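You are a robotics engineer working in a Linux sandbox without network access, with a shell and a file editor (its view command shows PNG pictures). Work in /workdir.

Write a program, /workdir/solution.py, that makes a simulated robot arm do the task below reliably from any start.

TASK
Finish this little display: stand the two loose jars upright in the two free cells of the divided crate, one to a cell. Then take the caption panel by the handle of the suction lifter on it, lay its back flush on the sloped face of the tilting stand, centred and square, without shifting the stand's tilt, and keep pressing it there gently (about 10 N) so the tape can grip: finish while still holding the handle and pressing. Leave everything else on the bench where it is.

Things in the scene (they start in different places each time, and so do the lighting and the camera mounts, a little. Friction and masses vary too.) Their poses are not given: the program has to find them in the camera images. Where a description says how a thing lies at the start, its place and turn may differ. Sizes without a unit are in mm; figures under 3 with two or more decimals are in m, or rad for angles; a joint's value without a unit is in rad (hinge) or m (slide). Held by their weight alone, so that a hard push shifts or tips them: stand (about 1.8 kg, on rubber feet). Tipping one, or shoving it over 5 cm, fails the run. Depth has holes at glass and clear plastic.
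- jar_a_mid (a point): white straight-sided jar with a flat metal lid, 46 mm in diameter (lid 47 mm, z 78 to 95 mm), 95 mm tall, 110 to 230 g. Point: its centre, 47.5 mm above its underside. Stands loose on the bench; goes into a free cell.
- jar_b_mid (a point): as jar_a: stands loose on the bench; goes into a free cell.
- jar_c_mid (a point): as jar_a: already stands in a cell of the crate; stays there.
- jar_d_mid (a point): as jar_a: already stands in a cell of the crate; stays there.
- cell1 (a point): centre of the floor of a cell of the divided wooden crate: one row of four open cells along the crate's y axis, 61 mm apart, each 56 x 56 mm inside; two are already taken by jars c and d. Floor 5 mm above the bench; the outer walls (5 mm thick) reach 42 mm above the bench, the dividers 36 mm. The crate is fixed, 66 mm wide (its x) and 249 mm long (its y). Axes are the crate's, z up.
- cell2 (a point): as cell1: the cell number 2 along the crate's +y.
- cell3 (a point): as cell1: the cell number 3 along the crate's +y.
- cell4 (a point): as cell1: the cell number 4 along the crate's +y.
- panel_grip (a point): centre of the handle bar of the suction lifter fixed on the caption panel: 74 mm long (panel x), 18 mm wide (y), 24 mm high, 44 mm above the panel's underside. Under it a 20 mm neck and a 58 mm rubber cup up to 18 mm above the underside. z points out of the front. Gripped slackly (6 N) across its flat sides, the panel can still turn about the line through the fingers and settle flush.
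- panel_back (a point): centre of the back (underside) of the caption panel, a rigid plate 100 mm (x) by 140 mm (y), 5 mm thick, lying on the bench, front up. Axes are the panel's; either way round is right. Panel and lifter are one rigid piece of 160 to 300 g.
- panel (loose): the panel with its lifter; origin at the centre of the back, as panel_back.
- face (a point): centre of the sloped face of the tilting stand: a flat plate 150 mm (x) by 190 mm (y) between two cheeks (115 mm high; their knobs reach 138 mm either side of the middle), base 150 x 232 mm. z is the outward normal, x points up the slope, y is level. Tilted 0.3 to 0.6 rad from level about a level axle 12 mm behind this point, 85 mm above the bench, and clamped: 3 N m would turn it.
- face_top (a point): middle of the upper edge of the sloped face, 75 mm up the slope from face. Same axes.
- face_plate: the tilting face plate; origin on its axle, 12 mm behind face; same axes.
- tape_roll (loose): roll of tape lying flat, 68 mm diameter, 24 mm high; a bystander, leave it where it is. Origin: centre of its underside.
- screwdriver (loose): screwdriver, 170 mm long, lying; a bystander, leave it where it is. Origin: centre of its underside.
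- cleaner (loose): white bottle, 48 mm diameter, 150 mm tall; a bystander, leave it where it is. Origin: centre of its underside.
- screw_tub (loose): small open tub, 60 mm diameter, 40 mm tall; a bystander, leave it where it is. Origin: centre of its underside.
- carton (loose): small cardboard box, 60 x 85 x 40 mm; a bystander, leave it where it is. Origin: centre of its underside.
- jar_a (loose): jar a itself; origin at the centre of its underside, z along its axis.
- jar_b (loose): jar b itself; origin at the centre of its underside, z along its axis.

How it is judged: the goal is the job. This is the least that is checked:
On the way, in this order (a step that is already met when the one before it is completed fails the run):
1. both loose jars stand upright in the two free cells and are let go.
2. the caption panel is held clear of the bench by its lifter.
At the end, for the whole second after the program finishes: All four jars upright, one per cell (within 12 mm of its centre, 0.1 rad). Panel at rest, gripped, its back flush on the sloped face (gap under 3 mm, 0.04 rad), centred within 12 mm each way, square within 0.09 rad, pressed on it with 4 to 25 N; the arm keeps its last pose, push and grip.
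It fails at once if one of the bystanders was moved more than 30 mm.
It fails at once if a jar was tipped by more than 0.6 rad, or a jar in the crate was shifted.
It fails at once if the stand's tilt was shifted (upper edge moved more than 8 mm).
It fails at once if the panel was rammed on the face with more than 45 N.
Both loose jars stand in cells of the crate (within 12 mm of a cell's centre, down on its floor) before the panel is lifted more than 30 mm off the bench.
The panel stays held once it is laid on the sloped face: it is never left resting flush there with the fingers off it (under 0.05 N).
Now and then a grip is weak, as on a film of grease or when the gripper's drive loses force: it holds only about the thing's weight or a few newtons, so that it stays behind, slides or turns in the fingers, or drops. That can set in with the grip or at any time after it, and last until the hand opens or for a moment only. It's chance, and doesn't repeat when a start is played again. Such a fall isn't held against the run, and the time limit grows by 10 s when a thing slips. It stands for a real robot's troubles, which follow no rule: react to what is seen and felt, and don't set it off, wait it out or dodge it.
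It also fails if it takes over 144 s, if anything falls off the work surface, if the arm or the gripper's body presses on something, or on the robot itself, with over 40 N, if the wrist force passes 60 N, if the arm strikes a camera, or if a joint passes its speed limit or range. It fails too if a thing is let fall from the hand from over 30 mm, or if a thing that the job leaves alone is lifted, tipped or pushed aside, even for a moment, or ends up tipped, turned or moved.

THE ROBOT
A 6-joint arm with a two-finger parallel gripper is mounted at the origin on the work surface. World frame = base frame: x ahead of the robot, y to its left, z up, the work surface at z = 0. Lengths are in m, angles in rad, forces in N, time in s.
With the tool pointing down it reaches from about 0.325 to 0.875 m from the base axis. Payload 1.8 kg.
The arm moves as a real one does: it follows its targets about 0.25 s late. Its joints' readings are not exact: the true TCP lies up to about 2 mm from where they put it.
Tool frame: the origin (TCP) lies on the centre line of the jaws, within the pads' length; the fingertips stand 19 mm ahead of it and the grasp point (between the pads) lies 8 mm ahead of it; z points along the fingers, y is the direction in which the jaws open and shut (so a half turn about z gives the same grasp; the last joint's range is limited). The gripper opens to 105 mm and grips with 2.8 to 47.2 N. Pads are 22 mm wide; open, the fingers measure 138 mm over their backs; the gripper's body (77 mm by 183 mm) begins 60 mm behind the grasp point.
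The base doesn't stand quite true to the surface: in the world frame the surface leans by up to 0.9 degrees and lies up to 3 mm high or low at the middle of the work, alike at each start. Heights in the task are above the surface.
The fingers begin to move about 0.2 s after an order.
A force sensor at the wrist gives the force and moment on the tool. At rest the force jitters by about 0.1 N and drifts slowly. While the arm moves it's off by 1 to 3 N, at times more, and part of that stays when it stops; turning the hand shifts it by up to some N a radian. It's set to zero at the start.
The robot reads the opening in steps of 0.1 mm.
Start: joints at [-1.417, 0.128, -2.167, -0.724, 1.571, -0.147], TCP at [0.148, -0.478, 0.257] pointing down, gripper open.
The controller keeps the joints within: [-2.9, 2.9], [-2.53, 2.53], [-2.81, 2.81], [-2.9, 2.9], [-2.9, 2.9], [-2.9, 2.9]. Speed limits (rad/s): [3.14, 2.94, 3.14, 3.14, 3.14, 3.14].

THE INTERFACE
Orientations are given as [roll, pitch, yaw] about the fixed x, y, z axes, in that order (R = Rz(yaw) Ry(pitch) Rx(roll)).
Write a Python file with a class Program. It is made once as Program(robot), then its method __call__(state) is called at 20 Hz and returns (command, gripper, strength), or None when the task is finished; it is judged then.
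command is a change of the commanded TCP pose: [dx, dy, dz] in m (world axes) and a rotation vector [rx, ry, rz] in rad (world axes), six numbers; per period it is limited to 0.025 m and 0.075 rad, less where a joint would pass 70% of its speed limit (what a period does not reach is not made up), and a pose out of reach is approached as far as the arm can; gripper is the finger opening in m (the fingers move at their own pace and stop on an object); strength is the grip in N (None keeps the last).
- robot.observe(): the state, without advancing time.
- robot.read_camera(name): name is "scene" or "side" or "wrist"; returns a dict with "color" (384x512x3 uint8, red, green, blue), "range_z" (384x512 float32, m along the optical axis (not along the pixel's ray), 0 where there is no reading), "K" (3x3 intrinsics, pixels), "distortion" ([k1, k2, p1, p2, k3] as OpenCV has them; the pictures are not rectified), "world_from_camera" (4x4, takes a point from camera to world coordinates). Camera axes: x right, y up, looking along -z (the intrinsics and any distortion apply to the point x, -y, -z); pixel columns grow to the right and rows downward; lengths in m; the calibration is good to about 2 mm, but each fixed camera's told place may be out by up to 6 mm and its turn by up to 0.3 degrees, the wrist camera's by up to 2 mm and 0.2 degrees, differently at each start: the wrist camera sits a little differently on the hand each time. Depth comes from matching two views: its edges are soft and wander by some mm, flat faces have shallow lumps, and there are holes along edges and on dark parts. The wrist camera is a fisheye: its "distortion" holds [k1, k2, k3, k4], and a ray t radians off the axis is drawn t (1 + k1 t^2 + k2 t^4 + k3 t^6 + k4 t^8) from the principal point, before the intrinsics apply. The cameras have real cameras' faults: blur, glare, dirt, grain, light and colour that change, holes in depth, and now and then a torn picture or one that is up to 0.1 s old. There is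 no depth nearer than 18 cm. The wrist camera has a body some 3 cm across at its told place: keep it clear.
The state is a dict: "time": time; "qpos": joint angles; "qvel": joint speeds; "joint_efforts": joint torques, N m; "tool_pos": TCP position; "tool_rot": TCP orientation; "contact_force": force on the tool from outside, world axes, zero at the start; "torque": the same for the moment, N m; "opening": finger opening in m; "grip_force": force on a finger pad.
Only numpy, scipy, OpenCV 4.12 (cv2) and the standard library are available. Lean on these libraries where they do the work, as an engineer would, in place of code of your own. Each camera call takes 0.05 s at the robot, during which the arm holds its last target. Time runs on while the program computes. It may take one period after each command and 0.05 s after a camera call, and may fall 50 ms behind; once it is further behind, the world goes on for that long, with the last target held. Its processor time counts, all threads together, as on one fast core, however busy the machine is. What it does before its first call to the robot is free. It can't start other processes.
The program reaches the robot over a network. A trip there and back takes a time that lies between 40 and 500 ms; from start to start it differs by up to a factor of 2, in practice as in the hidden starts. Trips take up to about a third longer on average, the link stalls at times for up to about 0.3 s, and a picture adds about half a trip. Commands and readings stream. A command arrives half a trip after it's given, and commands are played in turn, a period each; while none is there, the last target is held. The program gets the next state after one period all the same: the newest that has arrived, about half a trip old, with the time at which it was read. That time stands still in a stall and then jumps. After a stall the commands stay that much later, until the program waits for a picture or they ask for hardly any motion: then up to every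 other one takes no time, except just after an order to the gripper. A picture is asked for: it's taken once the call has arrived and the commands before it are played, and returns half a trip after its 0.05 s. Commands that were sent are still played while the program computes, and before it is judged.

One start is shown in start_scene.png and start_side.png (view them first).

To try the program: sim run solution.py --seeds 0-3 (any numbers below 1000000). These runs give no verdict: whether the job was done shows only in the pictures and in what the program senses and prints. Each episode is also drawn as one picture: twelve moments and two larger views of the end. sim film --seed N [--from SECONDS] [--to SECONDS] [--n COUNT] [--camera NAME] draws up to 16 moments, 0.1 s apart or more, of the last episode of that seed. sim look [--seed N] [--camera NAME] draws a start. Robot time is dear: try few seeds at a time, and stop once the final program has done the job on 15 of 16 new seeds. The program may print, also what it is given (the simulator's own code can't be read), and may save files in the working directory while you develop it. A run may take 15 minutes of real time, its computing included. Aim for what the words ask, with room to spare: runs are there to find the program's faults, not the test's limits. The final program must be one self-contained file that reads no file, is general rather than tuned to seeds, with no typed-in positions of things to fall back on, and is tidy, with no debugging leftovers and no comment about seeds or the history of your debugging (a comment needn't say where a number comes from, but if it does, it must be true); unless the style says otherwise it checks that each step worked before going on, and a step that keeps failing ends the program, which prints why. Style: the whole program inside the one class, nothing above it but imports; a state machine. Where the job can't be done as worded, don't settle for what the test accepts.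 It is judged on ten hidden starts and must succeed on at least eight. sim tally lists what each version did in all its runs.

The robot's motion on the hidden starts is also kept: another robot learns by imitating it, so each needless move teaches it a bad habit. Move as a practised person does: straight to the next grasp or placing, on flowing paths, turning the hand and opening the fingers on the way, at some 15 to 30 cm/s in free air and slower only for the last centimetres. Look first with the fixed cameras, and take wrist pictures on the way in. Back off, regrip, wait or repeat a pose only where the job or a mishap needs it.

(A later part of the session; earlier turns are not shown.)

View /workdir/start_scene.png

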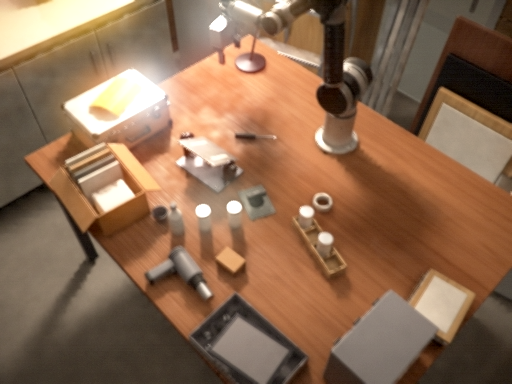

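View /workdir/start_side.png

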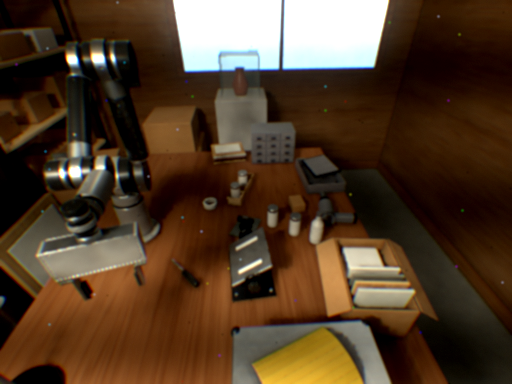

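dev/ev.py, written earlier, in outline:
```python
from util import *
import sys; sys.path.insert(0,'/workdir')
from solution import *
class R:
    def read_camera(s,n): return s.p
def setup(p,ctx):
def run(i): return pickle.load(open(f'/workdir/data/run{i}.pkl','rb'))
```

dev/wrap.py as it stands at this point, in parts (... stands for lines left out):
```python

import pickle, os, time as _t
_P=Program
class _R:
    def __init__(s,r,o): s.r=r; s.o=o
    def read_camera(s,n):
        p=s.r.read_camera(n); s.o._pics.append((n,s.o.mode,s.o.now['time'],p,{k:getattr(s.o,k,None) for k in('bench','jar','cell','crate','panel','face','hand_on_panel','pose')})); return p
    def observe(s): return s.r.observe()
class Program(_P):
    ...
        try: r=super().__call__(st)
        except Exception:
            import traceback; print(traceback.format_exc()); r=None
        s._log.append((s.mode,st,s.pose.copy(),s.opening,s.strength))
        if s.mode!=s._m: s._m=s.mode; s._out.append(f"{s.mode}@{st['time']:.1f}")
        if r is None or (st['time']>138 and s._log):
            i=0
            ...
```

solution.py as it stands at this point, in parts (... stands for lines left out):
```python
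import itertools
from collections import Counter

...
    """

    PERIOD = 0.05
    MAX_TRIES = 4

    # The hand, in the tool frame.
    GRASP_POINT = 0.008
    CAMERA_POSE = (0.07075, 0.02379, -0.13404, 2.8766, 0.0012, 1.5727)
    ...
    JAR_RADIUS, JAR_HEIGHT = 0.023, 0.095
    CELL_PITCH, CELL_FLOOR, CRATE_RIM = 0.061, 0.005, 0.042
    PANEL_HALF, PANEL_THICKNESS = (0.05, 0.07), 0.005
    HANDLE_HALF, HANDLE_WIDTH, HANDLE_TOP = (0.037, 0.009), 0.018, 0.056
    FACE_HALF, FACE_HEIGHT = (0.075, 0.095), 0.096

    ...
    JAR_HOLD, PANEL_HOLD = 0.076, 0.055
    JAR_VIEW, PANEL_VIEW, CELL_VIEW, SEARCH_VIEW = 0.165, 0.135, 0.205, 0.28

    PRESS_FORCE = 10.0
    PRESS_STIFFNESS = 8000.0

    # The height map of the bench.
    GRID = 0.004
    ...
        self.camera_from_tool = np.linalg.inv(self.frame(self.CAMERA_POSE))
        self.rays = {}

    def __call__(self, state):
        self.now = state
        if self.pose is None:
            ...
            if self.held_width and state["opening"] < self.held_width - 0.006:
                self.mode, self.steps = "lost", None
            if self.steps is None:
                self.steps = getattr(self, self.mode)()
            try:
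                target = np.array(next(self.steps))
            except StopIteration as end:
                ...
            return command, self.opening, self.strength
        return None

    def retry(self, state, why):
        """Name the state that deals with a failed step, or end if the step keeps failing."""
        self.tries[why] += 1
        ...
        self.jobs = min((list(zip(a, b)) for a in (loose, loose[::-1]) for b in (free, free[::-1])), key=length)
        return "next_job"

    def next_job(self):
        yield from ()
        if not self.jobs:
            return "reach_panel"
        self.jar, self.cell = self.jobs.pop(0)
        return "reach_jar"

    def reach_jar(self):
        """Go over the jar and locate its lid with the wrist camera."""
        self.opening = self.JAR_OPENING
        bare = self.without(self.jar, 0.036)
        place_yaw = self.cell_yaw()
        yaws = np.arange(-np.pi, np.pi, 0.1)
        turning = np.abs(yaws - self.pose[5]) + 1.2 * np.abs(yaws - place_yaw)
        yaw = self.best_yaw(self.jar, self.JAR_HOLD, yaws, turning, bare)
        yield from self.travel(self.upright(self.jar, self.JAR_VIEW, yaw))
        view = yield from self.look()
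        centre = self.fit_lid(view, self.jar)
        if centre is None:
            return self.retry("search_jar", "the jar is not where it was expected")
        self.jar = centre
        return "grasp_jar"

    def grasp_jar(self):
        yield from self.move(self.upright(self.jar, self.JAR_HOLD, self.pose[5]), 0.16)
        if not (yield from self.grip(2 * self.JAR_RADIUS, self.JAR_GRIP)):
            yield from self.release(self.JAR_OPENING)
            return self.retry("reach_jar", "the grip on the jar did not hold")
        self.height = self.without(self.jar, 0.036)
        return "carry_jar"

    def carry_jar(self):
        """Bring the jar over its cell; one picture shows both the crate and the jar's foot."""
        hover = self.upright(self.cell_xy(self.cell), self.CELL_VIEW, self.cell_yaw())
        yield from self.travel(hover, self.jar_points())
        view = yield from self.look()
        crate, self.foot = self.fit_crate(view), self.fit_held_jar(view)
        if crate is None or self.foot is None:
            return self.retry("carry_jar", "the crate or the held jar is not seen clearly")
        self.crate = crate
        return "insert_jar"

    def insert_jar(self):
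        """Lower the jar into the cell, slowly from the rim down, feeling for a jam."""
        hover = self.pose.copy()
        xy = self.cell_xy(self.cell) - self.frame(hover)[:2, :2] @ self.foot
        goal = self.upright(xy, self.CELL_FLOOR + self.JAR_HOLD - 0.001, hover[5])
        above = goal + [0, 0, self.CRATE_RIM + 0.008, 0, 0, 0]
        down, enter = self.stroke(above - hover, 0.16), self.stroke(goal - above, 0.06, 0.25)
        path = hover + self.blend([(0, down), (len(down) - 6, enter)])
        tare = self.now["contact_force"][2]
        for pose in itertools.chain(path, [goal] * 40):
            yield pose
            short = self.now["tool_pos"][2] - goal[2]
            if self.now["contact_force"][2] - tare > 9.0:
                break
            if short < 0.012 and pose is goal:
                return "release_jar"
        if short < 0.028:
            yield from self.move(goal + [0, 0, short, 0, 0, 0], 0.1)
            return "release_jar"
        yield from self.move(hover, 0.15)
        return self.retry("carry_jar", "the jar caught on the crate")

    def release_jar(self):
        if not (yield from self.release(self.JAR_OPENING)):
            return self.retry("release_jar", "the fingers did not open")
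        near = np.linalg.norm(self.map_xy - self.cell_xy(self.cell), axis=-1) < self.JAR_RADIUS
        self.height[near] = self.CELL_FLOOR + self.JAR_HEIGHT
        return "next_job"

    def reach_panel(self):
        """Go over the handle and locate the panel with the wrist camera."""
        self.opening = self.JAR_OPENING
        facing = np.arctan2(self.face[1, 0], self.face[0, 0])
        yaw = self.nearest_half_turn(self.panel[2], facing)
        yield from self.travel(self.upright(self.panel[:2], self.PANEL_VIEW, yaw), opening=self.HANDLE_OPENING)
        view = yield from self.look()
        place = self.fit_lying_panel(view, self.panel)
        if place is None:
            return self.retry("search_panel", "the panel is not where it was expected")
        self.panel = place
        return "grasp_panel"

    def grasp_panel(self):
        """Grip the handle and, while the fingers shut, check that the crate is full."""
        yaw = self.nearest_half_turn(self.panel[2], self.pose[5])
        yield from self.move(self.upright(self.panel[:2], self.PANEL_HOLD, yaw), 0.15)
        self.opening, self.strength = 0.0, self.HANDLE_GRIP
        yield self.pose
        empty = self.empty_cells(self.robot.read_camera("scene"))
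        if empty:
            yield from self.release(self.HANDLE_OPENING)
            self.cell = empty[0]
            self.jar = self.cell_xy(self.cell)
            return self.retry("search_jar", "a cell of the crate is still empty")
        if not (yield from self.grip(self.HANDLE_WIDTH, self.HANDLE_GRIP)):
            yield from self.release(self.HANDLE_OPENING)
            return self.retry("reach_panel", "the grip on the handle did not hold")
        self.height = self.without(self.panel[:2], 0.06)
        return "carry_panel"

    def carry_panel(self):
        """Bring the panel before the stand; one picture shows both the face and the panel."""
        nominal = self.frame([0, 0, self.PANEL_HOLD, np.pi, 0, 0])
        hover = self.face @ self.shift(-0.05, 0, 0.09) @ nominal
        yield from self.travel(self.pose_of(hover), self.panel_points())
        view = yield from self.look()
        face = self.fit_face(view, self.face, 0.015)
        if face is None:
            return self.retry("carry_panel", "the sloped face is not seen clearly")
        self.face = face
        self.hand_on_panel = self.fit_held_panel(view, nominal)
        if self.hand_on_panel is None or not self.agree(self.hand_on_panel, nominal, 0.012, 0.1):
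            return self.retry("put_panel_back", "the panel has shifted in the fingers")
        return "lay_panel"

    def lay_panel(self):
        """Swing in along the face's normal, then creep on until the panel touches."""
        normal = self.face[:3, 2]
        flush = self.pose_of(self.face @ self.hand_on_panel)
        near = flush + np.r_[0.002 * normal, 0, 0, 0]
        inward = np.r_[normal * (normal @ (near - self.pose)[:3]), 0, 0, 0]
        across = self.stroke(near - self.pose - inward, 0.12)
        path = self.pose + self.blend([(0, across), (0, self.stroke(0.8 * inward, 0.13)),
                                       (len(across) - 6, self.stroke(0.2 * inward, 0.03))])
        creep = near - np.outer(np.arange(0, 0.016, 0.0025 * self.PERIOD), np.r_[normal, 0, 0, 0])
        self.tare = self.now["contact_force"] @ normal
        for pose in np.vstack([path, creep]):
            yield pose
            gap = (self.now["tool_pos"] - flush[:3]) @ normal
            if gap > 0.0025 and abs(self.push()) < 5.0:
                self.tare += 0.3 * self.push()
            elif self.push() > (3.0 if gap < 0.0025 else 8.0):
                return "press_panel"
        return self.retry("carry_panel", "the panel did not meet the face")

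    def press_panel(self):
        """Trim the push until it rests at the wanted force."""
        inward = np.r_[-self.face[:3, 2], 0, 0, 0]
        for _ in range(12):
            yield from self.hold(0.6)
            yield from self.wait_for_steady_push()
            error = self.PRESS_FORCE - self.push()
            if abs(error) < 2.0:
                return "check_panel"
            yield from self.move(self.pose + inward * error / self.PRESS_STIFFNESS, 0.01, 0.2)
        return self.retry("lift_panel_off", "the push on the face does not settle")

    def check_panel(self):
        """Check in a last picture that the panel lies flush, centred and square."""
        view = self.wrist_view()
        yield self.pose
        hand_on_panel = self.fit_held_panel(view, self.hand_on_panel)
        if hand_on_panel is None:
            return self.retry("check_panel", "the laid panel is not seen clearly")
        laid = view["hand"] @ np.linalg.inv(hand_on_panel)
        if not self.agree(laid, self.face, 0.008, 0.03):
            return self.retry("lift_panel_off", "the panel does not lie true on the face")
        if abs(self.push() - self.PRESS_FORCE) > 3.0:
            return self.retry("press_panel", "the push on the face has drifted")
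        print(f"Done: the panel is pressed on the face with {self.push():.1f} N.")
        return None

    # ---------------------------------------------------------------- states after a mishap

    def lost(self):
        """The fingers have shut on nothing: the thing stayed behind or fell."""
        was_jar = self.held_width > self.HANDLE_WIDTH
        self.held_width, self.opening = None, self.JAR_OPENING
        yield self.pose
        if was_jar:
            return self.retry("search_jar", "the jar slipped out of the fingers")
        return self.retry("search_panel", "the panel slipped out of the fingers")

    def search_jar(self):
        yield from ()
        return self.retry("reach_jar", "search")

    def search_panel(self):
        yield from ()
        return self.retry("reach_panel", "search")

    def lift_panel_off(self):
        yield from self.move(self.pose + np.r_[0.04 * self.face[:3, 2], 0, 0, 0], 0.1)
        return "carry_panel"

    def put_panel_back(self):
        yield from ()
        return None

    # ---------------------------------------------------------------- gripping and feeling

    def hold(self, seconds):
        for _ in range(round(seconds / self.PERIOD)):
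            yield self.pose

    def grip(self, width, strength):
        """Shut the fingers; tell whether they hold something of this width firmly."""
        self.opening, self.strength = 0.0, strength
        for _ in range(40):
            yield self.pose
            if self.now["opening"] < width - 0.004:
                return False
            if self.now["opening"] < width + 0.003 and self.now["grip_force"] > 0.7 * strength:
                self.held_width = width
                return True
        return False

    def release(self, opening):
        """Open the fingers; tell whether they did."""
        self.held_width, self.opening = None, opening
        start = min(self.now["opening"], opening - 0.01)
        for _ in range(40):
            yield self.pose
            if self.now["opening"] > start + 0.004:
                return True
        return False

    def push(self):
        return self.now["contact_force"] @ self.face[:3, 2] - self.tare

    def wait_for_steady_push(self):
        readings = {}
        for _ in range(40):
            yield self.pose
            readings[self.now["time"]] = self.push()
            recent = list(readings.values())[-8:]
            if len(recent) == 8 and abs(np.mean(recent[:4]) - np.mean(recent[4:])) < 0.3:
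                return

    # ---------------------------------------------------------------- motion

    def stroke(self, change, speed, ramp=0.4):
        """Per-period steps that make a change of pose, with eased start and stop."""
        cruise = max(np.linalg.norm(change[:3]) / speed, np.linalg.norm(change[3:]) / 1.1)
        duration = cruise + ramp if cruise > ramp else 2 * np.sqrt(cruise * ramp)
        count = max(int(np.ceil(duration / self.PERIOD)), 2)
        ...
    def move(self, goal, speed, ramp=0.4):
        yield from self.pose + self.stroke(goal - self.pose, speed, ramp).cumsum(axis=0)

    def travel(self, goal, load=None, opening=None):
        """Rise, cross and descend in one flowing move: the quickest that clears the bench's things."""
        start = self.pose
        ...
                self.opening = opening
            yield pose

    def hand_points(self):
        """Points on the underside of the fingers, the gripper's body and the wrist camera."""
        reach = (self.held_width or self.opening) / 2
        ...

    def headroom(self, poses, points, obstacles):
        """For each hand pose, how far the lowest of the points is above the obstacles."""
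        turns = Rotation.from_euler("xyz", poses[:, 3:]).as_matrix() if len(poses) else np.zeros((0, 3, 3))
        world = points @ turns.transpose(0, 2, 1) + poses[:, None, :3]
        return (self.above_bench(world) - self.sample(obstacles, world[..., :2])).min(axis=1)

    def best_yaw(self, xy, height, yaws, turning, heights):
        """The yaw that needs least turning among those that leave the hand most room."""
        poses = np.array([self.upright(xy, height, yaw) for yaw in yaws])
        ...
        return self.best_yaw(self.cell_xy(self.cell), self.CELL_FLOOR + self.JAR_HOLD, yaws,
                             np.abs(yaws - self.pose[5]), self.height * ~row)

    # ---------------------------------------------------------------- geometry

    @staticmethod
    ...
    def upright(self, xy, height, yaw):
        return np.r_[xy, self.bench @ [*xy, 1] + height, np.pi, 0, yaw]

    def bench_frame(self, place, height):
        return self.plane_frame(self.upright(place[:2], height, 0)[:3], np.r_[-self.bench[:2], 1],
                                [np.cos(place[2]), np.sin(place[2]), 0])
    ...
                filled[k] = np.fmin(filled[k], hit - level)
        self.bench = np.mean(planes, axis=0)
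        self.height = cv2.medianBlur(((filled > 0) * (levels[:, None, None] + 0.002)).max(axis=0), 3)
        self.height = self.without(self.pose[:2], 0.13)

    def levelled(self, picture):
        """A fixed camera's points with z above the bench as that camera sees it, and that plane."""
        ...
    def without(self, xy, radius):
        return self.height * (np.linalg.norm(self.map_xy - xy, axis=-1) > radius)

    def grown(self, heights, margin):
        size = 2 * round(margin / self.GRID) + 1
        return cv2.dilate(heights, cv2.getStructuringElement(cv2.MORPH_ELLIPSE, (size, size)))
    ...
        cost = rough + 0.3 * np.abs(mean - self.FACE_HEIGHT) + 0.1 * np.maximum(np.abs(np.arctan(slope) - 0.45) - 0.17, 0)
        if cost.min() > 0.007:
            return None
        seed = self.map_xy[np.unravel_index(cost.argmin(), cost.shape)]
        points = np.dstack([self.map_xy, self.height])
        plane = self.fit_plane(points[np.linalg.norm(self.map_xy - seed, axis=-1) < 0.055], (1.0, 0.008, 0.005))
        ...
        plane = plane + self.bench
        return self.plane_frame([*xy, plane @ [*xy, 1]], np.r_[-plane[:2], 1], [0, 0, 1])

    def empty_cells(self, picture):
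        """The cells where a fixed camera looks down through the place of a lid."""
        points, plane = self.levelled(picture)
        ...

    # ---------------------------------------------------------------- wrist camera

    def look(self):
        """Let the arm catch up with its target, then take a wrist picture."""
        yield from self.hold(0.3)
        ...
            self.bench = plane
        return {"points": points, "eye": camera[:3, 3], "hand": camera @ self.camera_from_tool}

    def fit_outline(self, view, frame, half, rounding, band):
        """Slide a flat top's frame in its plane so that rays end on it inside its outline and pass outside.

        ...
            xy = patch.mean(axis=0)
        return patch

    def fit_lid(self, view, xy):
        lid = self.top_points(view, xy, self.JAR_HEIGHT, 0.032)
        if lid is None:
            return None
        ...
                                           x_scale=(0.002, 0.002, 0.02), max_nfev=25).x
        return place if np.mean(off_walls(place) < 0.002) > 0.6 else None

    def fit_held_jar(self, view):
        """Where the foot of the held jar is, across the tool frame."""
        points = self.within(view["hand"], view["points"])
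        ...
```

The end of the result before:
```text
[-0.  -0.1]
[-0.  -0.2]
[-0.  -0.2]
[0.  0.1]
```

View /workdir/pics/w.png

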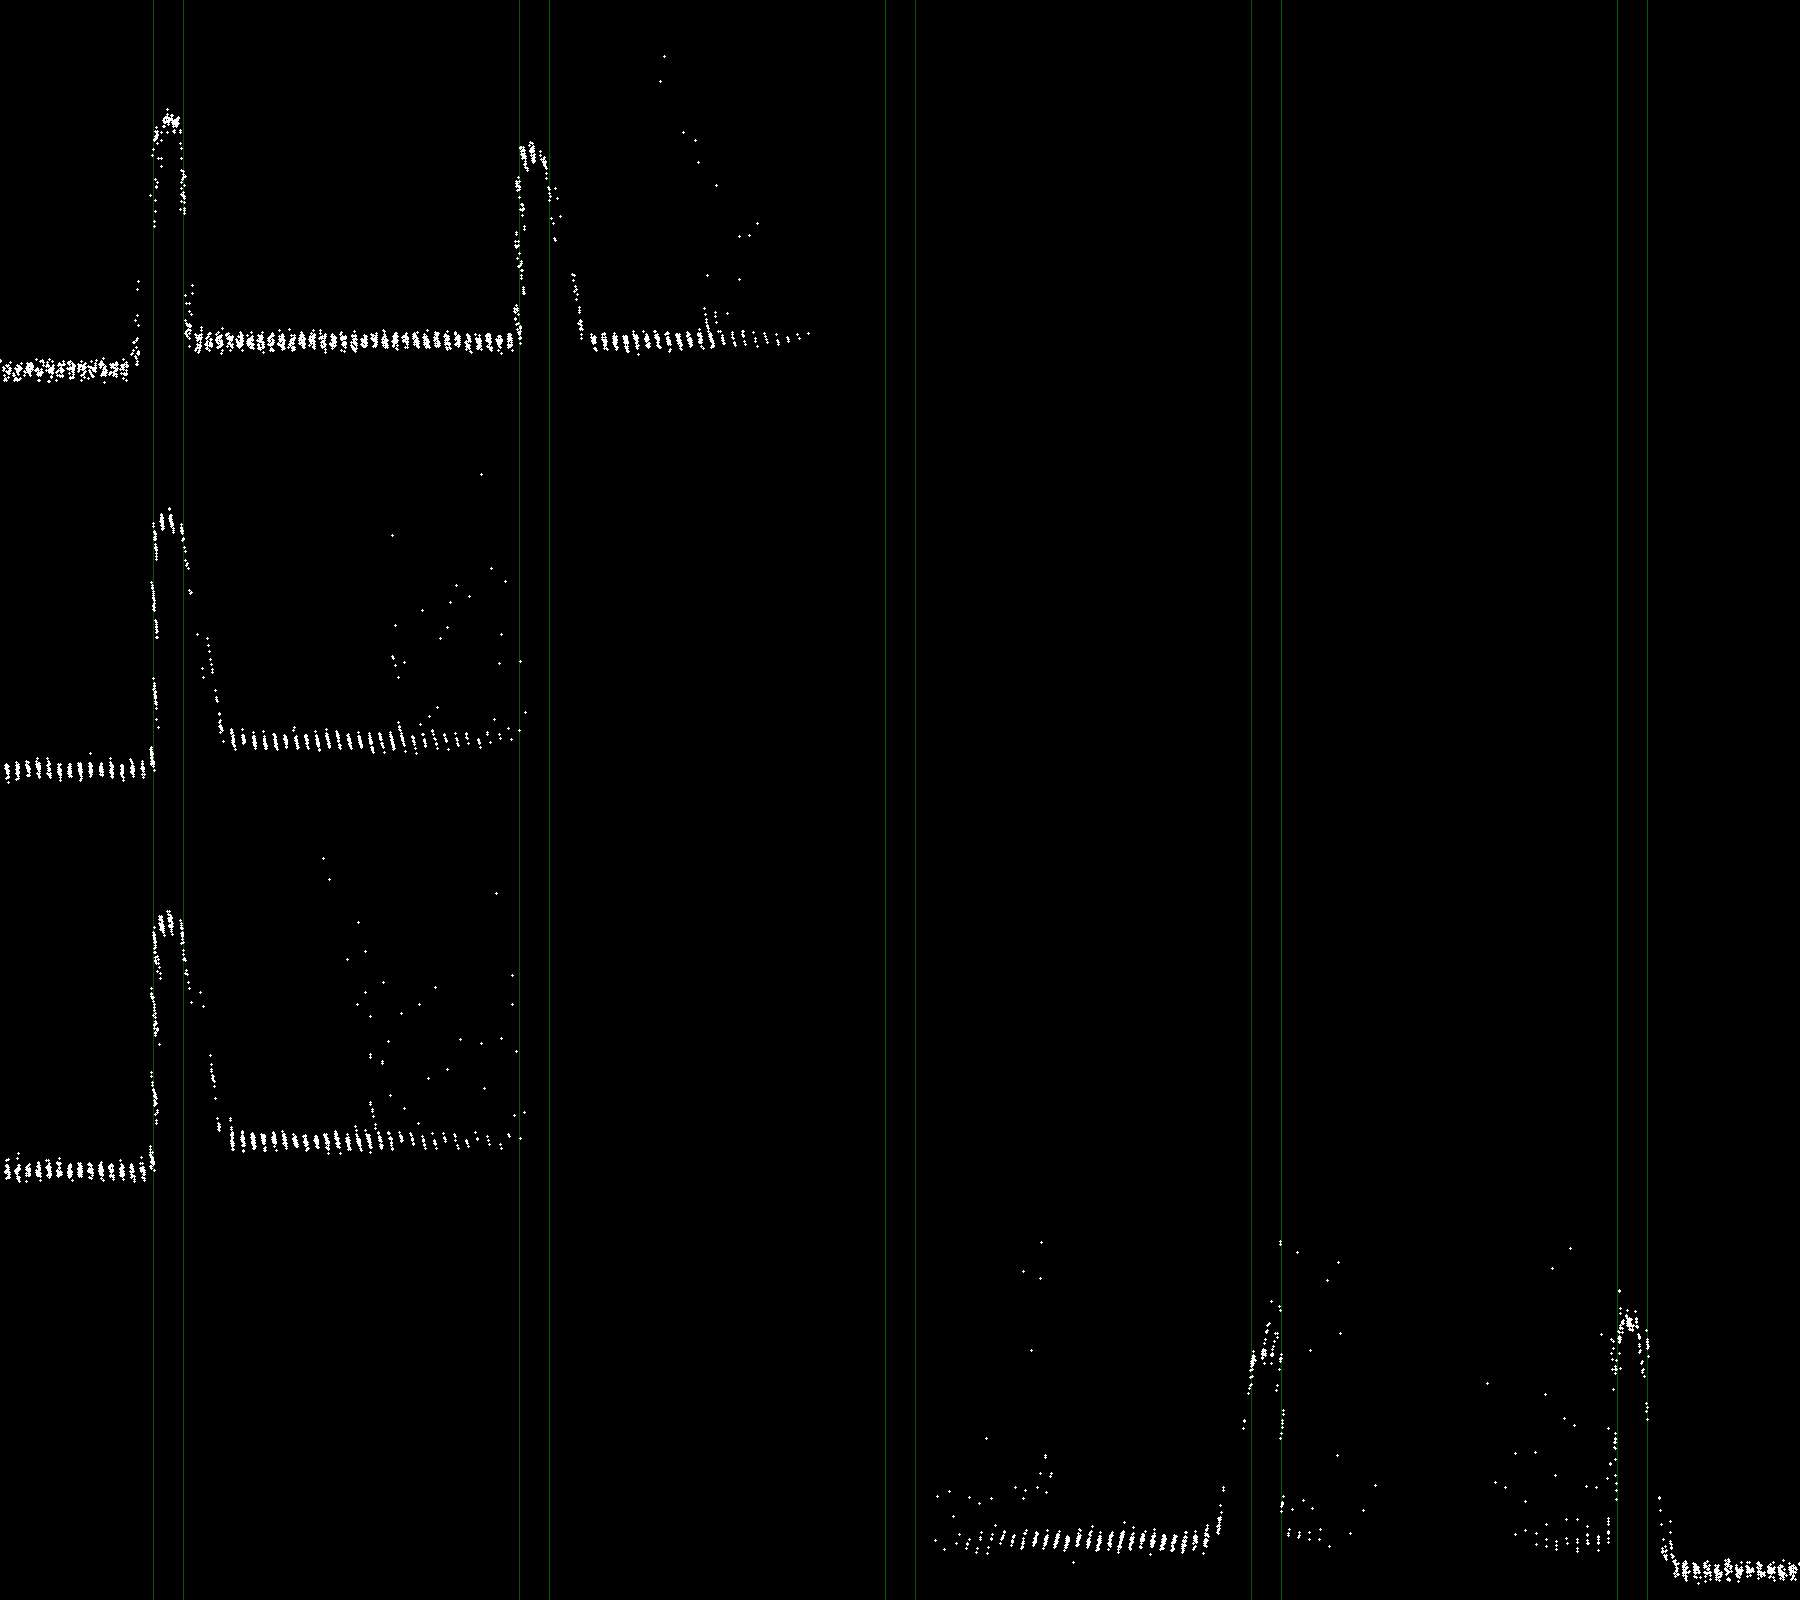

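```bash
cd /workdir; python3 - <<'E'
s=open('solution.py').read()
def between(a,b,new):
    global s
    i=s.index(a);j=s.index(b,i+1);s=s[:i]+new+s[j:]
def rep(a,b):
    global s
    assert s.count(a)==1,(a,s.count(a));s=s.replace(a,b)
between('    def next_job','    # ---------------------------------------------------------------- gripping','''    def next_job(self):
        if not self.jobs:
            return "reach_panel"
        self.jar, self.cell = self.jobs.pop(0)
        return "reach_jar"

    def reach_jar(self):
        """Go over the jar and locate its lid with the wrist camera."""
        self.opening = self.JAR_OPENING
        yaws = np.arange(-np.pi, np.pi, 0.1)
        turning = np.abs(yaws - self.pose[5]) + 1.2 * np.abs(yaws - self.cell_yaw())
        grasps = [self.upright(self.jar, self.JAR_HOLD, yaw) for yaw in yaws]
        yaw = self.roomiest(grasps, turning, self.without(self.jar, 0.036))[5]
        yield from self.travel(self.short_of(self.upright(self.jar, self.JAR_VIEW, yaw)))
        centre = yield from self.look(self.fit_lid)
        if centre is None:
            self.last_seen = self.jar
            return self.retry("search_jar", "the jar is not where it was expected")
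        self.jar = centre
        return "grasp_jar"

    def grasp_jar(self):
        yield from self.descend(self.upright(self.jar, self.JAR_HOLD, self.pose[5]))
        if not (yield from self.grip(2 * self.JAR_RADIUS, self.JAR_GRIP)):
            yield from self.release(self.JAR_OPENING)
            return self.retry("reach_jar", "the grip on the jar did not hold")
        self.jar_hold = self.above_bench(self.now["tool_pos"])
        self.height = self.without(self.jar, 0.036)
        return "carry_jar"

    def carry_jar(self):
        """Bring the jar over its cell; one picture shows both the crate and the jar's foot."""
        hover = self.upright(self.cell_xy(self.cell), self.CELL_VIEW, self.cell_yaw())
        yield from self.travel(self.short_of(hover), self.jar_points())
        seen = yield from self.look(self.fit_crate_and_foot)
        if seen is None:
            return self.retry("carry_jar", "the crate or the held jar is not seen clearly")
        self.crate, self.foot = seen
        return "insert_jar"

    def insert_jar(self):
        """Lower the jar into the cell, slowly from the rim down, feeling for a jam."""
        hover = self.pose
        xy = self.cell_xy(self.cell) - self.frame(hover)[:2, :2] @ self.foot[:2]
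        goal = self.upright(xy, self.CELL_FLOOR + self.foot[2] - 0.0015, hover[5])
        entry = self.UP * (self.CRATE_RIM + 0.008)
        down = self.stroke(self.UP * (goal + entry - hover), 0.16)
        path = hover + self.blend([(0, self.stroke((1 - self.UP) * (goal - hover), 0.1, 0.2)), (2, down),
                                   (len(down) - 4, self.stroke(-entry, 0.06, 0.25))])
        tare = self.now["contact_force"][2]
        for k, pose in enumerate([*path, *[goal] * 40]):
            yield pose
            above_floor = self.now["tool_pos"][2] - goal[2]
            if above_floor < 0.012 and k >= len(path):
                return "release_jar"
            if self.now["contact_force"][2] - tare > 9.0:
                break
        if above_floor < 0.024:
            yield from self.move(goal + self.UP * above_floor, 0.1)
            return "release_jar"
        yield from self.move(self.pose + self.UP * (hover - self.pose), 0.15)
        return self.retry("carry_jar", "the jar caught on the crate")

    def release_jar(self):
        if not (yield from self.release(self.JAR_OPENING)):
            return self.retry("release_jar", "the fingers did not open")
        self.mark_jar(self.cell_xy(self.cell))
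        return "next_job"

    def reach_panel(self):
        """Go over the handle and locate the panel with the wrist camera."""
        yaw = self.nearest_half_turn(self.panel[2], self.pose_of(self.face)[5])
        hover = self.short_of(self.upright(self.panel[:2], self.PANEL_VIEW, yaw))
        yield from self.travel(hover, opening=self.HANDLE_OPENING)
        place = yield from self.look(self.fit_lying_panel)
        if place is None:
            self.last_seen = self.panel[:2]
            return self.retry("search_panel", "the panel is not where it was expected")
        self.panel = place
        return "grasp_panel"

    def grasp_panel(self):
        """Grip the handle and, while the fingers shut, check that the crate is full."""
        yaw = self.nearest_half_turn(self.panel[2], self.pose[5])
        yield from self.descend(self.upright(self.panel[:2], self.PANEL_HOLD, yaw))
        self.opening, self.strength = 0.0, self.HANDLE_GRIP
        yield self.pose
        empty = self.empty_cells(self.robot.read_camera("scene"))
        if empty:
            yield from self.release(self.HANDLE_OPENING)
            self.cell, self.last_seen = empty[0], self.cell_xy(empty[0])
            return self.retry("search_jar", "a cell of the crate is still empty")
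        if not (yield from self.grip(self.HANDLE_WIDTH, self.HANDLE_GRIP)):
            yield from self.release(self.HANDLE_OPENING)
            return self.retry("reach_panel", "the grip on the handle did not hold")
        self.height = self.without(self.panel[:2], 0.06)
        return "carry_panel"

    def carry_panel(self):
        """Bring the panel before the stand; one picture shows both the face and the panel."""
        nominal = self.frame([0, 0, self.PANEL_HOLD, np.pi, 0, 0])
        hover = self.pose_of(self.face @ self.shift(-0.05, 0, 0.09) @ nominal)
        yield from self.travel(self.short_of(hover), self.panel_points())
        seen = yield from self.look(lambda view: self.fit_face_and_panel(view, nominal))
        if seen is None or not self.agree(seen[1], nominal, 0.012, 0.1):
            return self.retry("put_panel_back", "the panel has shifted in the fingers, or the face is not seen")
        self.face, self.hand_on_panel = seen
        return "lay_panel"

    def lay_panel(self):
        """Swing in along the face's normal, then creep on until the panel touches."""
        outward = np.r_[self.face[:3, 2], 0, 0, 0]
        flush = self.pose_of(self.face @ self.hand_on_panel)
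        inward = outward * (outward @ (flush - self.pose) + 0.0005)
        across = self.stroke(flush - self.pose - outward * (outward @ (flush - self.pose)), 0.12)
        down = self.stroke(0.85 * inward, 0.13)
        path = self.pose + self.blend([(0, across), (0, down), (len(down) - 6, self.stroke(0.15 * inward, 0.03))])
        creep = path[-1] - np.outer(np.arange(0, 0.012, self.CREEP_SPEED * self.PERIOD), outward)
        self.tare = self.now["contact_force"] @ outward[:3]
        for pose in np.vstack([path, creep]):
            yield pose
            clear = (self.now["tool_pos"] - flush[:3]) @ outward[:3] > 0.001
            if clear and abs(self.push()) < 4.0:
                self.tare += 0.2 * self.push()
            elif self.push() > (8.0 if clear else 2.0):
                return "press_panel"
        return self.retry("lift_panel_off", "the panel did not meet the face")

    def press_panel(self):
        """Raise the push to the wanted force; from below, as the arm sticks when it reverses."""
        inward = np.r_[-self.face[:3, 2], 0, 0, 0]
        for _ in range(20):
            yield from self.wait_for_steady_push()
            if self.push() > self.PRESS_RANGE[1]:
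                break
            if self.push() > self.PRESS_RANGE[0]:
                return "check_panel"
            yield from self.move(self.pose + inward * (self.PRESS_FORCE - self.push()) / self.PRESS_STIFFNESS, 0.01, 0.2)
        return self.retry("lift_panel_off", "the push on the face does not come right")

    def check_panel(self):
        """Check in a last picture that the panel lies flush, centred and square."""
        front = self.face @ self.shift(0, 0, self.PANEL_THICKNESS)
        laid = yield from self.look(lambda view: self.fit_plate(view, front, self.PANEL_HALF, 0.004), 0.0)
        if laid is None or not self.agree(laid, front, 0.008, 0.03):
            return self.retry("lift_panel_off", "the panel does not lie true on the face")
        if not self.PRESS_RANGE[0] - 1 < self.push() < self.PRESS_RANGE[1] + 1:
            return self.retry("press_panel", "the push on the face has drifted")
        print(f"Done: the panel is pressed on the face with {self.push():.1f} N.")
        return None

    # ---------------------------------------------------------------- states after a mishap

    def lost(self):
        """The fingers have shut on nothing: the thing stayed behind or fell."""
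        thing, origin = ("jar", self.jar) if self.held_width > self.HANDLE_WIDTH else ("panel", self.panel[:2])
        self.held_width, self.opening = None, self.JAR_OPENING
        self.last_seen = self.now["tool_pos"][:2]
        if np.linalg.norm(self.last_seen - origin) > 0.03:
            return self.retry(f"search_{thing}", f"the {thing} fell from the fingers")
        if thing == "jar":
            self.mark_jar(origin)
        return self.retry(f"reach_{thing}", f"the {thing} stayed behind")

    def search_jar(self):
        """Look from above for the missing jar: standing, lying, or already in a cell."""
        view, heights = yield from self.look_around()
        known = [jar for jar, _ in self.jobs] + list(self.cell_xy(np.arange(4)))
        lids = self.find_jars(heights, 4)
        for lid in lids:
            if np.linalg.norm(known - lid, axis=1).min() > 0.025:
                self.jar = lid
                self.mark_jar(lid)
                return "reach_jar"
        free = [self.cell] + [cell for _, cell in self.jobs]
        for cell in free:
            if any(np.linalg.norm(lid - self.cell_xy(cell)) < 0.012 for lid in lids):
                self.jobs = [(jar, other) for jar, _ in self.jobs for other in free if other != cell]
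                self.mark_jar(self.cell_xy(cell))
                return "next_job"
        self.lying = self.find_lying_jar(view, heights)
        if self.lying is None:
            return self.retry("search_jar", "the missing jar is not in sight")
        if np.linalg.norm(self.lying[:2] - self.pose[:2]) > 0.1:
            self.last_seen = self.lying[:2]
            return self.retry("search_jar", "the lying jar needs a closer look")
        return "stand_jar_up"

    def stand_jar_up(self):
        """Take the lying jar with the hand leaning over its lid, turn it upright and set it down."""
        *middle, lid_way = self.lying
        grasp_xy = middle + 0.015 * np.array([np.cos(lid_way), np.sin(lid_way)])
        leans = np.array([(side * lean, lid_way + np.pi * (side < 0) + 2 * np.pi * turns)
                          for side in (1, -1) for lean in (0.35, 0.55, 0.75) for turns in (-1, 0)])
        grasps = [self.leaning(grasp_xy, self.JAR_RADIUS + 0.002, *lean) for lean in leans]
        grasp = self.roomiest(grasps, 0.3 * np.abs(leans[:, 1] - self.pose[5]) - np.abs(leans[:, 0]), self.height)
        yield from self.travel(grasp + 0.09 * self.UP)
        yield from self.descend(grasp)
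        if not (yield from self.grip(2 * self.JAR_RADIUS, self.HANDLE_GRIP)):
            yield from self.release(self.JAR_OPENING)
            return self.retry("search_jar", "the grip on the lying jar did not hold")
        pitch = grasp[4] - np.sign(grasp[4]) * np.pi / 2
        drops = np.array([self.leaning(xy, self.JAR_HEIGHT / 2 + 0.014, pitch, yaw)
                          for xy in (grasp_xy, self.jar) for yaw in np.arange(-np.pi, np.pi, 0.2)])
        drop = self.roomiest(drops, np.abs(drops - grasp) @ [2, 2, 0, 0, 0, 0.5], self.height)
        hand = self.frame(drop)
        self.jar = (hand @ [0, 0, self.GRASP_POINT, 1])[:2]
        rim = self.placed([*self.jar, 0], self.outline(0.02, 0.02, 0.02))
        load = self.within(hand, np.array([self.upright(xy, z, 0)[:3] for xy in rim for z in (0, self.JAR_HEIGHT)]))
        yield from self.travel(drop + 0.05 * self.UP, load)
        self.strength = self.SLACK_GRIP
        yield from self.set_down(drop, self.JAR_OPENING)
        self.mark_jar(self.jar)
        return "reach_jar"

    def search_panel(self):
        _, heights = yield from self.look_around()
        place = self.find_panel(heights)
        if place is None:
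            return self.retry("search_panel", "the panel is not seen lying flat on the bench")
        self.panel = place
        return "reach_panel"

    def lift_panel_off(self):
        yield from self.move(self.pose + np.r_[0.04 * self.face[:3, 2], 0, 0, 0], 0.1)
        return "carry_panel"

    def put_panel_back(self):
        """Lay the panel where it was, so that it can be gripped afresh."""
        rest = self.upright(self.panel[:2], self.PANEL_HOLD, self.nearest_half_turn(self.panel[2], self.pose[5]))
        yield from self.travel(rest + 0.05 * self.UP, self.panel_points() + [0, 0, 0.02])
        self.strength = self.SLACK_GRIP
        yield from self.set_down(rest, self.HANDLE_OPENING)
        return "reach_panel"

''')
rep('''                self.steps = getattr(self, self.mode)()
''','''                self.steps = self.run_state()
''')
rep('''    def retry(self''','''    def run_state(self):
        outcome = getattr(self, self.mode)()
        return (yield from outcome) if inspect.isgenerator(outcome) else outcome

    def retry(self''')
rep('import itertools','import inspect\nimport itertools')
rep('''    PRESS_FORCE = 10.0
    PRESS_STIFFNESS = 8000.0
''','''    PRESS_FORCE, PRESS_RANGE = 10.0, (8.5, 14.0)
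    PRESS_STIFFNESS = 9000.0
    CREEP_SPEED = 0.001
''')
rep('''    MAX_TRIES = 4
''','''    MAX_TRIES = 4
    UP = np.eye(6)[2]
''')
between('    def push(self)','    # ---------------------------------------------------------------- motion','''    def set_down(self, rest, opening):
        yield from self.move(rest, 0.05)
        yield from self.hold(0.3)
        yield from self.release(opening)

    def push(self):
        return self.now["contact_force"] @ self.face[:3, 2] - self.tare

    def wait_for_steady_push(self):
        yield from self.hold(0.6)
        readings = {}
        for _ in range(40):
            yield self.pose
            readings[self.now["time"]] = self.push()
            recent = list(readings.values())[-6:]
            if len(recent) == 6 and abs(np.mean(recent[:3]) - np.mean(recent[3:])) < 0.25:
                return

''')
between('    def travel(self','    def hand_points','''    def descend(self, goal):
        """Line up in the first part of the way down."""
        change = goal - self.pose
        yield from self.pose + self.blend([(0, self.stroke((1 - self.UP) * change, 0.1, 0.25)),
                                           (0, self.stroke(self.UP * change, 0.16))])

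    def short_of(self, goal):
        """Stop a little early about the base, which sticks if the correction after a picture reverses it."""
        tangent = np.array([-goal[1], goal[0], 0, 0, 0, 0]) / np.hypot(*goal[:2])
        return goal - tangent * np.clip(tangent @ (goal - self.pose), -0.01, 0.01)

    def travel(self, goal, load=None, opening=None):
        """Rise, cross and sink in one flowing move: the quickest that clears the things on the bench."""
        start = self.pose
        points = self.hand_points() if load is None else np.vstack([self.hand_points(), load])
        obstacles = self.grown(self.height, 0.012)
        across = self.stroke((1 - self.UP) * (goal - start), 0.26)
        plans = []
        for top in max(start[2], goal[2]) + np.arange(0, 0.16, 0.02):
            rise, sink = self.stroke(self.UP * (top - start[2]), 0.2), self.stroke(self.UP * (goal[2] - top), 0.18)
            for lead, trail in itertools.product((0.2, 0.4, 0.6, 0.8), (0.2, 0.5, 0.8)):
                cross_at = int(lead * len(rise))
                sink_at = max(cross_at + len(across) - int((1 - trail) * len(sink)), len(rise) - 4, 0)
                plans.append((sink_at + len(sink) + 100 * top, [(0, rise), (cross_at, across), (sink_at, sink)]))
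        best, best_room = None, -np.inf
        for _, strokes in sorted(plans, key=lambda plan: plan[0]):
            offsets = self.blend(strokes)
            followed = signal.lfilter([0.3], [1, -0.7], offsets, axis=0)[::2]
            under_way = np.linalg.norm(followed * [1, 1, 0, 0.1, 0.1, 0.1], axis=1) > 0.005
            room = self.headroom(start + followed, points, obstacles)[under_way].min(initial=1.0)
            if room > best_room + 0.002:
                best, best_room = start + offsets, room
            if room > 0.024:
                break
        for k, pose in enumerate(best):
            if opening is not None and k == len(best) // 2:
                self.opening = opening
            yield pose

''')
rep(' if len(poses) else np.zeros((0, 3, 3))','')
between('    def best_yaw','    # ---------------------------------------------------------------- geometry','''    def roomiest(self, poses, cost, heights):
        """The cheapest of the poses that suit the arm and leave the hand most room."""
        poses = np.array(poses)
        wrist = poses[:, :3] + Rotation.from_euler("xyz", poses[:, 3:]).apply([0, 0, -0.25])
        last_joint = np.arctan2(wrist[:, 1], wrist[:, 0]) - 0.15 - poses[:, 5]
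        cost = cost + 100.0 * (np.abs(last_joint) > 2.65) + 30.0 * (np.abs(np.hypot(*wrist.T[:2]) - 0.58) > 0.26)
        for margin, penalty in ((0.024, 1.0), (0.012, 4.0), (0.004, 10.0)):
            obstacles = self.grown(np.where(heights > 0.012, heights, -0.01), margin)
            cost += penalty * (self.headroom(poses, self.hand_points(), obstacles) < 0.008)
        return poses[cost.argmin()]

    def cell_yaw(self):
        """A yaw at which the fingers open across the crate, away from the neighbouring jars."""
        yaws = self.nearest_half_turn(self.crate[2] + np.pi / 2, 0.0) + np.pi * np.arange(-1, 2)
        poses = [self.upright(self.cell_xy(self.cell), self.CELL_FLOOR + self.JAR_HOLD, yaw) for yaw in yaws]
        beside = np.any(np.abs(self.unplaced(self.crate, self.map_xy)) > (0.06, 0.13), axis=-1)
        return self.roomiest(poses, np.abs(yaws - self.pose[5]), self.height * beside)[5]

''')
rep('''    def bench_frame(''','''    def leaning(self, xy, height, pitch, yaw):
        """The hand pose with this pitch and yaw whose grasp point is at this place and height."""
        pose = self.upright(xy, height, yaw) + [0, 0, 0, 0, pitch, 0]
        return pose - np.r_[self.GRASP_POINT * self.frame(pose)[:3, 2], 0, 0, 0]

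    def bench_frame(''')
rep('''        self.height = self.without(self.pose[:2], 0.13)
''','''        self.height[self.height > levels[-1]] += 0.08
        self.height = self.without(self.pose[:2], 0.13)
''')
rep('''    def grown(''','''    def mark_jar(self, xy):
        self.height[np.linalg.norm(self.map_xy - xy, axis=-1) < self.JAR_RADIUS] = self.CELL_FLOOR + self.JAR_HEIGHT

    def grown(''')
between('        seed = self.map_xy','    def empty_cells','''        xy = self.map_xy[np.unravel_index(cost.argmin(), cost.shape)]
        points = np.dstack([self.map_xy, self.height])
        patch = np.linalg.norm(self.map_xy - xy, axis=-1) < 0.05
        plane = self.fit_plane(points[patch], (1.0,))
        inside = np.vstack([self.outline(0.065 - inset, 0.093 - inset) for inset in (0, 0.006, 0.012, 0.024)])
        for reach in (0.06, 0.02, 0.01):
            on_plane = np.abs(self.height - self.map_xy @ plane[:2] - plane[2]) < 0.007
            places = self.around([*xy, np.arctan2(plane[1], plane[0])], reach, 15, [0.0])
            place = places[self.sample(on_plane, self.placed(places, inside)).mean(axis=1).argmax()]
            xy, patch = place[:2], np.all(np.abs(self.unplaced(place, self.map_xy)) < (0.05, 0.08), axis=-1)
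            plane = self.fit_plane(points[patch], (0.012, 0.007, 0.005), plane)
            if plane is None:
                return None
        plane = plane + self.bench
        return self.plane_frame([*xy, plane @ [*xy, 1]], np.r_[-plane[:2], 1], [0, 0, 1])

''')
between('    def look(self)','    def fit_outline','''    def look(self, fit, settle=0.4):
        """Let the arm catch up, take a wrist picture and fit it; a second one if that fails."""
        yield from self.hold(settle)
        for _ in range(2):
            found = fit(self.wrist_view())
            yield self.pose
            if found is not None:
                break
        return found

    def look_around(self):
        """A view and a height map from high over where a thing was last seen; turned if already there."""
        self.opening = self.JAR_OPENING
        goal = self.upright(self.last_seen, self.SEARCH_VIEW, self.pose[5])
        if np.linalg.norm(goal - self.pose) < 0.01:
            goal[5] += 2.0 * np.sign(np.arctan2(goal[1], goal[0]) - goal[5])
        yield from self.travel(goal)
        view = yield from self.look(lambda view: view)
        cells = np.round((view["points"][:, :2] - self.MAP_CORNER) / self.GRID).astype(int)
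        on_map = np.all((cells >= 0) & (cells < self.MAP_SHAPE), axis=1)
        heights = np.zeros(self.MAP_SHAPE, np.float32)
        np.maximum.at(heights, tuple(cells[on_map].T), self.above_bench(view["points"][on_map]))
        return view, cv2.medianBlur(heights, 3)

    def wrist_view(self):
        """Points, colours, eye and hand frame of a wrist picture, which also renews the bench's plane."""
        picture = self.robot.read_camera("wrist")
        camera = picture["world_from_camera"]
        points = self.cloud(picture)
        apart = np.linalg.norm(points[..., :2] - camera[:2, 3], axis=-1)
        plane = self.fit_plane(points[apart < 0.3][::7], (0.012, 0.005, 0.003, 0.002), self.bench)
        if plane is not None:
            self.bench = plane
        return {"points": points[apart < 0.45], "colors": picture["color"][apart < 0.45],
                "eye": camera[:3, 3], "hand": camera @ self.camera_from_tool}

''')
rep('''    def fit_lid(self, view, xy):
        lid = self.top_points(view, xy,''','''    def fit_lid(self, view):
        lid = self.top_points(view, self.jar,''')
i=s.index('    def fit_held_jar')
s=s[:i]+'''    def fit_foot(self, view):
        """The centre of the held jar's underside in the tool frame."""
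        points = self.within(view["hand"], view["points"])
        points = points[(np.linalg.norm(points[:, :2], axis=1) < 0.05) & (points[:, 2] < self.jar_hold + 0.04)]
        wall = points[np.abs(points[:, 2] - self.jar_hold + 0.014) < 0.014, :2]
        if len(wall) < 30:
            return None
        centre = optimize.least_squares(lambda c: np.linalg.norm(wall - c, axis=1) - self.JAR_RADIUS, np.zeros(2),
                                        loss="cauchy", f_scale=0.001, x_scale=0.002).x
        on_wall = np.abs(np.linalg.norm(points[:, :2] - centre, axis=1) - self.JAR_RADIUS) < 0.0015
        if on_wall.sum() < 30:
            return None
        lowest = np.percentile(points[on_wall, 2], 96)
        slid_down = lowest > self.jar_hold + 0.005
        return np.r_[centre, lowest if slid_down else self.jar_hold]

    def fit_crate_and_foot(self, view):
        crate, foot = self.fit_crate(view), self.fit_foot(view)
        return None if crate is None or foot is None else (crate, foot)

    def fit_lying_panel(self, view):
        handle = self.top_points(view, self.panel[:2], self.HANDLE_TOP, 0.05)
        if handle is None:
            return None
        along = np.linalg.eigh(np.cov(handle.T))[1][:, 1]
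        guess = self.bench_frame([*handle.mean(axis=0), np.arctan2(along[1], along[0])], self.PANEL_THICKNESS)
        frame = self.fit_plate(view, guess, self.PANEL_HALF, 0.005)
        return None if frame is None else self.pose_of(frame)[[0, 1, 5]]

    def fit_face_and_panel(self, view, hand_on_panel):
        """The face's frame, and the hand's frame as seen from the back of the panel that it holds."""
        to_front = self.shift(0, 0, self.PANEL_THICKNESS)
        face = self.fit_plate(view, self.face, self.FACE_HALF, 0.015)
        front = self.fit_plate(view, view["hand"] @ np.linalg.inv(hand_on_panel) @ to_front, self.PANEL_HALF, 0.01)
        return None if face is None or front is None else (face, to_front @ np.linalg.inv(front) @ view["hand"])

    def find_lying_jar(self, view, heights):
        """The place of a new ridge of a lying jar's size, its yaw pointing to the lid."""
        ridges = np.abs(heights - 2 * self.JAR_RADIUS + 0.003) < 0.008
        labels, count = ndimage.label(ridges & (self.height < 0.025))
        sizes = ndimage.sum_labels(ridges, labels, np.arange(1, count + 1))
        if sizes.max(initial=0) < 80:
            return None
        patch = self.grown((labels == sizes.argmax() + 1).astype(np.float32), 0.008)
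        top = np.abs(self.above_bench(view["points"]) - 2 * self.JAR_RADIUS + 0.001) < 0.005
        top &= self.sample(patch, view["points"][:, :2]) > 0.5
        xy, colors = view["points"][top, :2], view["colors"][top].astype(float)
        axis = np.linalg.eigh(np.cov(xy.T))[1][:, 1]
        along = (xy - xy.mean(axis=0)) @ axis
        ends = np.percentile(along, [1, 99])
        if abs(ends[1] - ends[0] - self.JAR_HEIGHT) > 0.015:
            return None
        body = np.median(colors[np.abs(along - ends.mean()) < 0.025], axis=0)
        unlike = [np.abs(colors[np.abs(along - ends.mean() - side * 0.038) < 0.006] - body).mean() for side in (-1, 1)]
        to_lid = axis * np.sign(unlike[1] - unlike[0])
        return np.r_[xy.mean(axis=0) + ends.mean() * axis, np.arctan2(to_lid[1], to_lid[0])]
'''
rep('HANDLE_HALF, HANDLE_WIDTH, HANDLE_TOP = (0.037, 0.009), 0.018, 0.056','HANDLE_WIDTH, HANDLE_TOP = 0.018, 0.056')
open('solution.py','w').write(s)

w=open('dev/wrap.py').read()
a=w.index('    def fit_held_jar');b=w.index('    def __call__')
w=w[:a]+'''    def fit_foot(s,v):
        r=super().fit_foot(v); s._fits.append('foot '+str(None if r is None else np.asarray(r)*1000)+' hold %.1f'%(s.jar_hold*1000)); return r
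    def fit_plate(s,v,f,h,reach):
        r=super().fit_plate(v,f,h,reach); d=None if r is None else np.linalg.inv(f)@r
        if s.mode!='reach_panel' or r is None: s._fits.append(('face' if h==s.FACE_HALF else s.mode)+' '+str(None if r is None else np.r_[d[:3,3],Rotation.from_matrix(d[:3,:3]).as_rotvec()]*1000))
        return r
'''+w[b:]
w=w.replace("'hand_on_panel','pose')","'hand_on_panel','pose','jar_hold','height','jobs')")
w=w.replace("        s._log.append(","        if r is not None and FAULT: r=FAULT(s,st,r)\n        s._log.append(").replace("_P=Program","_P=Program\nFAULT=None")
w=w.replace("s._m=s.mode;","s._m=s.mode; s._t0=st['time'];")
open('dev/wrap.py','w').write(w)
E
cat > dev/go.sh <<'E'
cd /workdir; cat solution.py dev/wrap.py $2 > dev/logged.py; sim run dev/logged.py --seeds $1 | grep -v drawn
E
cat > dev/ev2.py <<'E'
from ev import *
import glob
for i in range(12):
    d=load(i);P=survey(d['scene'],d['side']);f=P.find_face();P2=survey(d['scene2'],d['side2']);f2=P2.find_face()
    print(i,P.find_panel(P.height)*1000,P2.find_panel(P2.height)*1000,P.pose_of(f)[[0,1,2,4,5]]*1000,P.pose_of(f2)[[0,1,2,4,5]]*1000)
for i in range(len(glob.glob('/workdir/data/run*'))):
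    log,pics=run(i);P=survey(pics[0][3],pics[1][3]);f=P.find_face();F=pics[-1][4]['face'];d=np.linalg.inv(f)@F
    print(i,np.r_[d[:3,3],Rotation.from_matrix(d[:3,:3]).as_rotvec()]*1000,(P.find_panel(P.height)-pics[-1][4]['panel'])*1000)
E
cd dev; python3 ev2.py
```

```text
0 [ 488.  -20. 2860.] [ 488.  -24. 2860.] [ 538.3 -327.1   92.9 -598.4  121.6] [ 532.9 -324.3   89.5 -598.8  126.8]
1 [580. -88. 390.] [580. -88. 520.] [ 404.3  434.6   92.  -334.2 -210.5] [ 401.7  430.6   92.2 -332.5 -225.2]
2 [ 432.  -20. 2990.] [ 432.  -20. 2860.] [ 431.7  338.6   92.  -284.2  -46.1] [ 433.7  342.9   93.6 -287.2 -164.4]
3 [416. -48. 390.] [416. -44. 390.] [ 422.  -322.6   90.1 -500.9 -249.3] [ 421.4 -324.9   90.  -496.8 -258.2]
4 [416.   4. 260.] [416.   0. 390.] [ 488.9 -244.6   96.7 -485.1 -225.1] [ 484.  -244.3   92.4 -465.7 -198.8]
5 [456. -36. 650.] [432. -56. 780.] [ 534.3  338.    90.5 -602.4 -253.6] [ 541.1  343.7   94.3 -610.  -279.9]
6 [ 552.   24. 2340.] [ 556.   20. 2340.] [ 464.   432.6   95.9 -455.3  201.7] [ 462.   432.3   95.5 -470.5  192.7]
7 [488. -72. 390.] [484. -76. 780.] [ 479.1 -307.7   92.7 -341.3  -65.3] [ 478.  -311.7   92.7 -331.1  -58.4]
8 [ 420.  -44. 2990.] [ 420.  -44. 2990.] [ 455.4 -353.4   93.5 -416.4  -44.7] [ 455.4 -350.9   93.  -423.2   24.8]
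9 [ 436.   -4. 3120.] [444.   4.   0.] [ 424.9  234.    93.9 -446.8  260. ] [ 422.   237.1   92.5 -430.1  250.1]
10 [424. -52. 390.] [420. -48. 520.] [ 463.4 -296.    94.3 -612.8  214.8] [ 461.7 -298.3   92.8 -596.8  235.9]
11 [ 520.  -80. 2470.] [ 524.  -72. 2080.] [ 365.7 -362.3   91.6 -498.  -211.9] [ 367.4 -361.1   91.7 -494.6 -187. ]
0 [ -1.8  -0.3   0.4   7.5 -15.9  -1.3] [-3.5  0.7 38.7]
1 [-2.1  3.   3.5 13.7  0.8 23.9] [   2.4    3.1 3291.1]
2 [ -4.9   1.7   2.8  10.3 -42.6  13.6] [ 0.1 -6.  18.1]
3 [ 4.3 -0.1 -4.8 16.1 11.3 11.4] [  -5.5   -3.9 3100.8]
4 [ -2.9  -4.8   2.7  -2.4  -1.5 -22. ] [  -6.     2.4 3097.6]
5 [  0.6  -4.9   2.3   1.7 -16.6 -15.3] [   3.6   -2.3 3233.4]
6 [  4.4 -10.9  -1.9   7.1 -14.   -0.3] [ -14.9   -5.9 5863.8]
```

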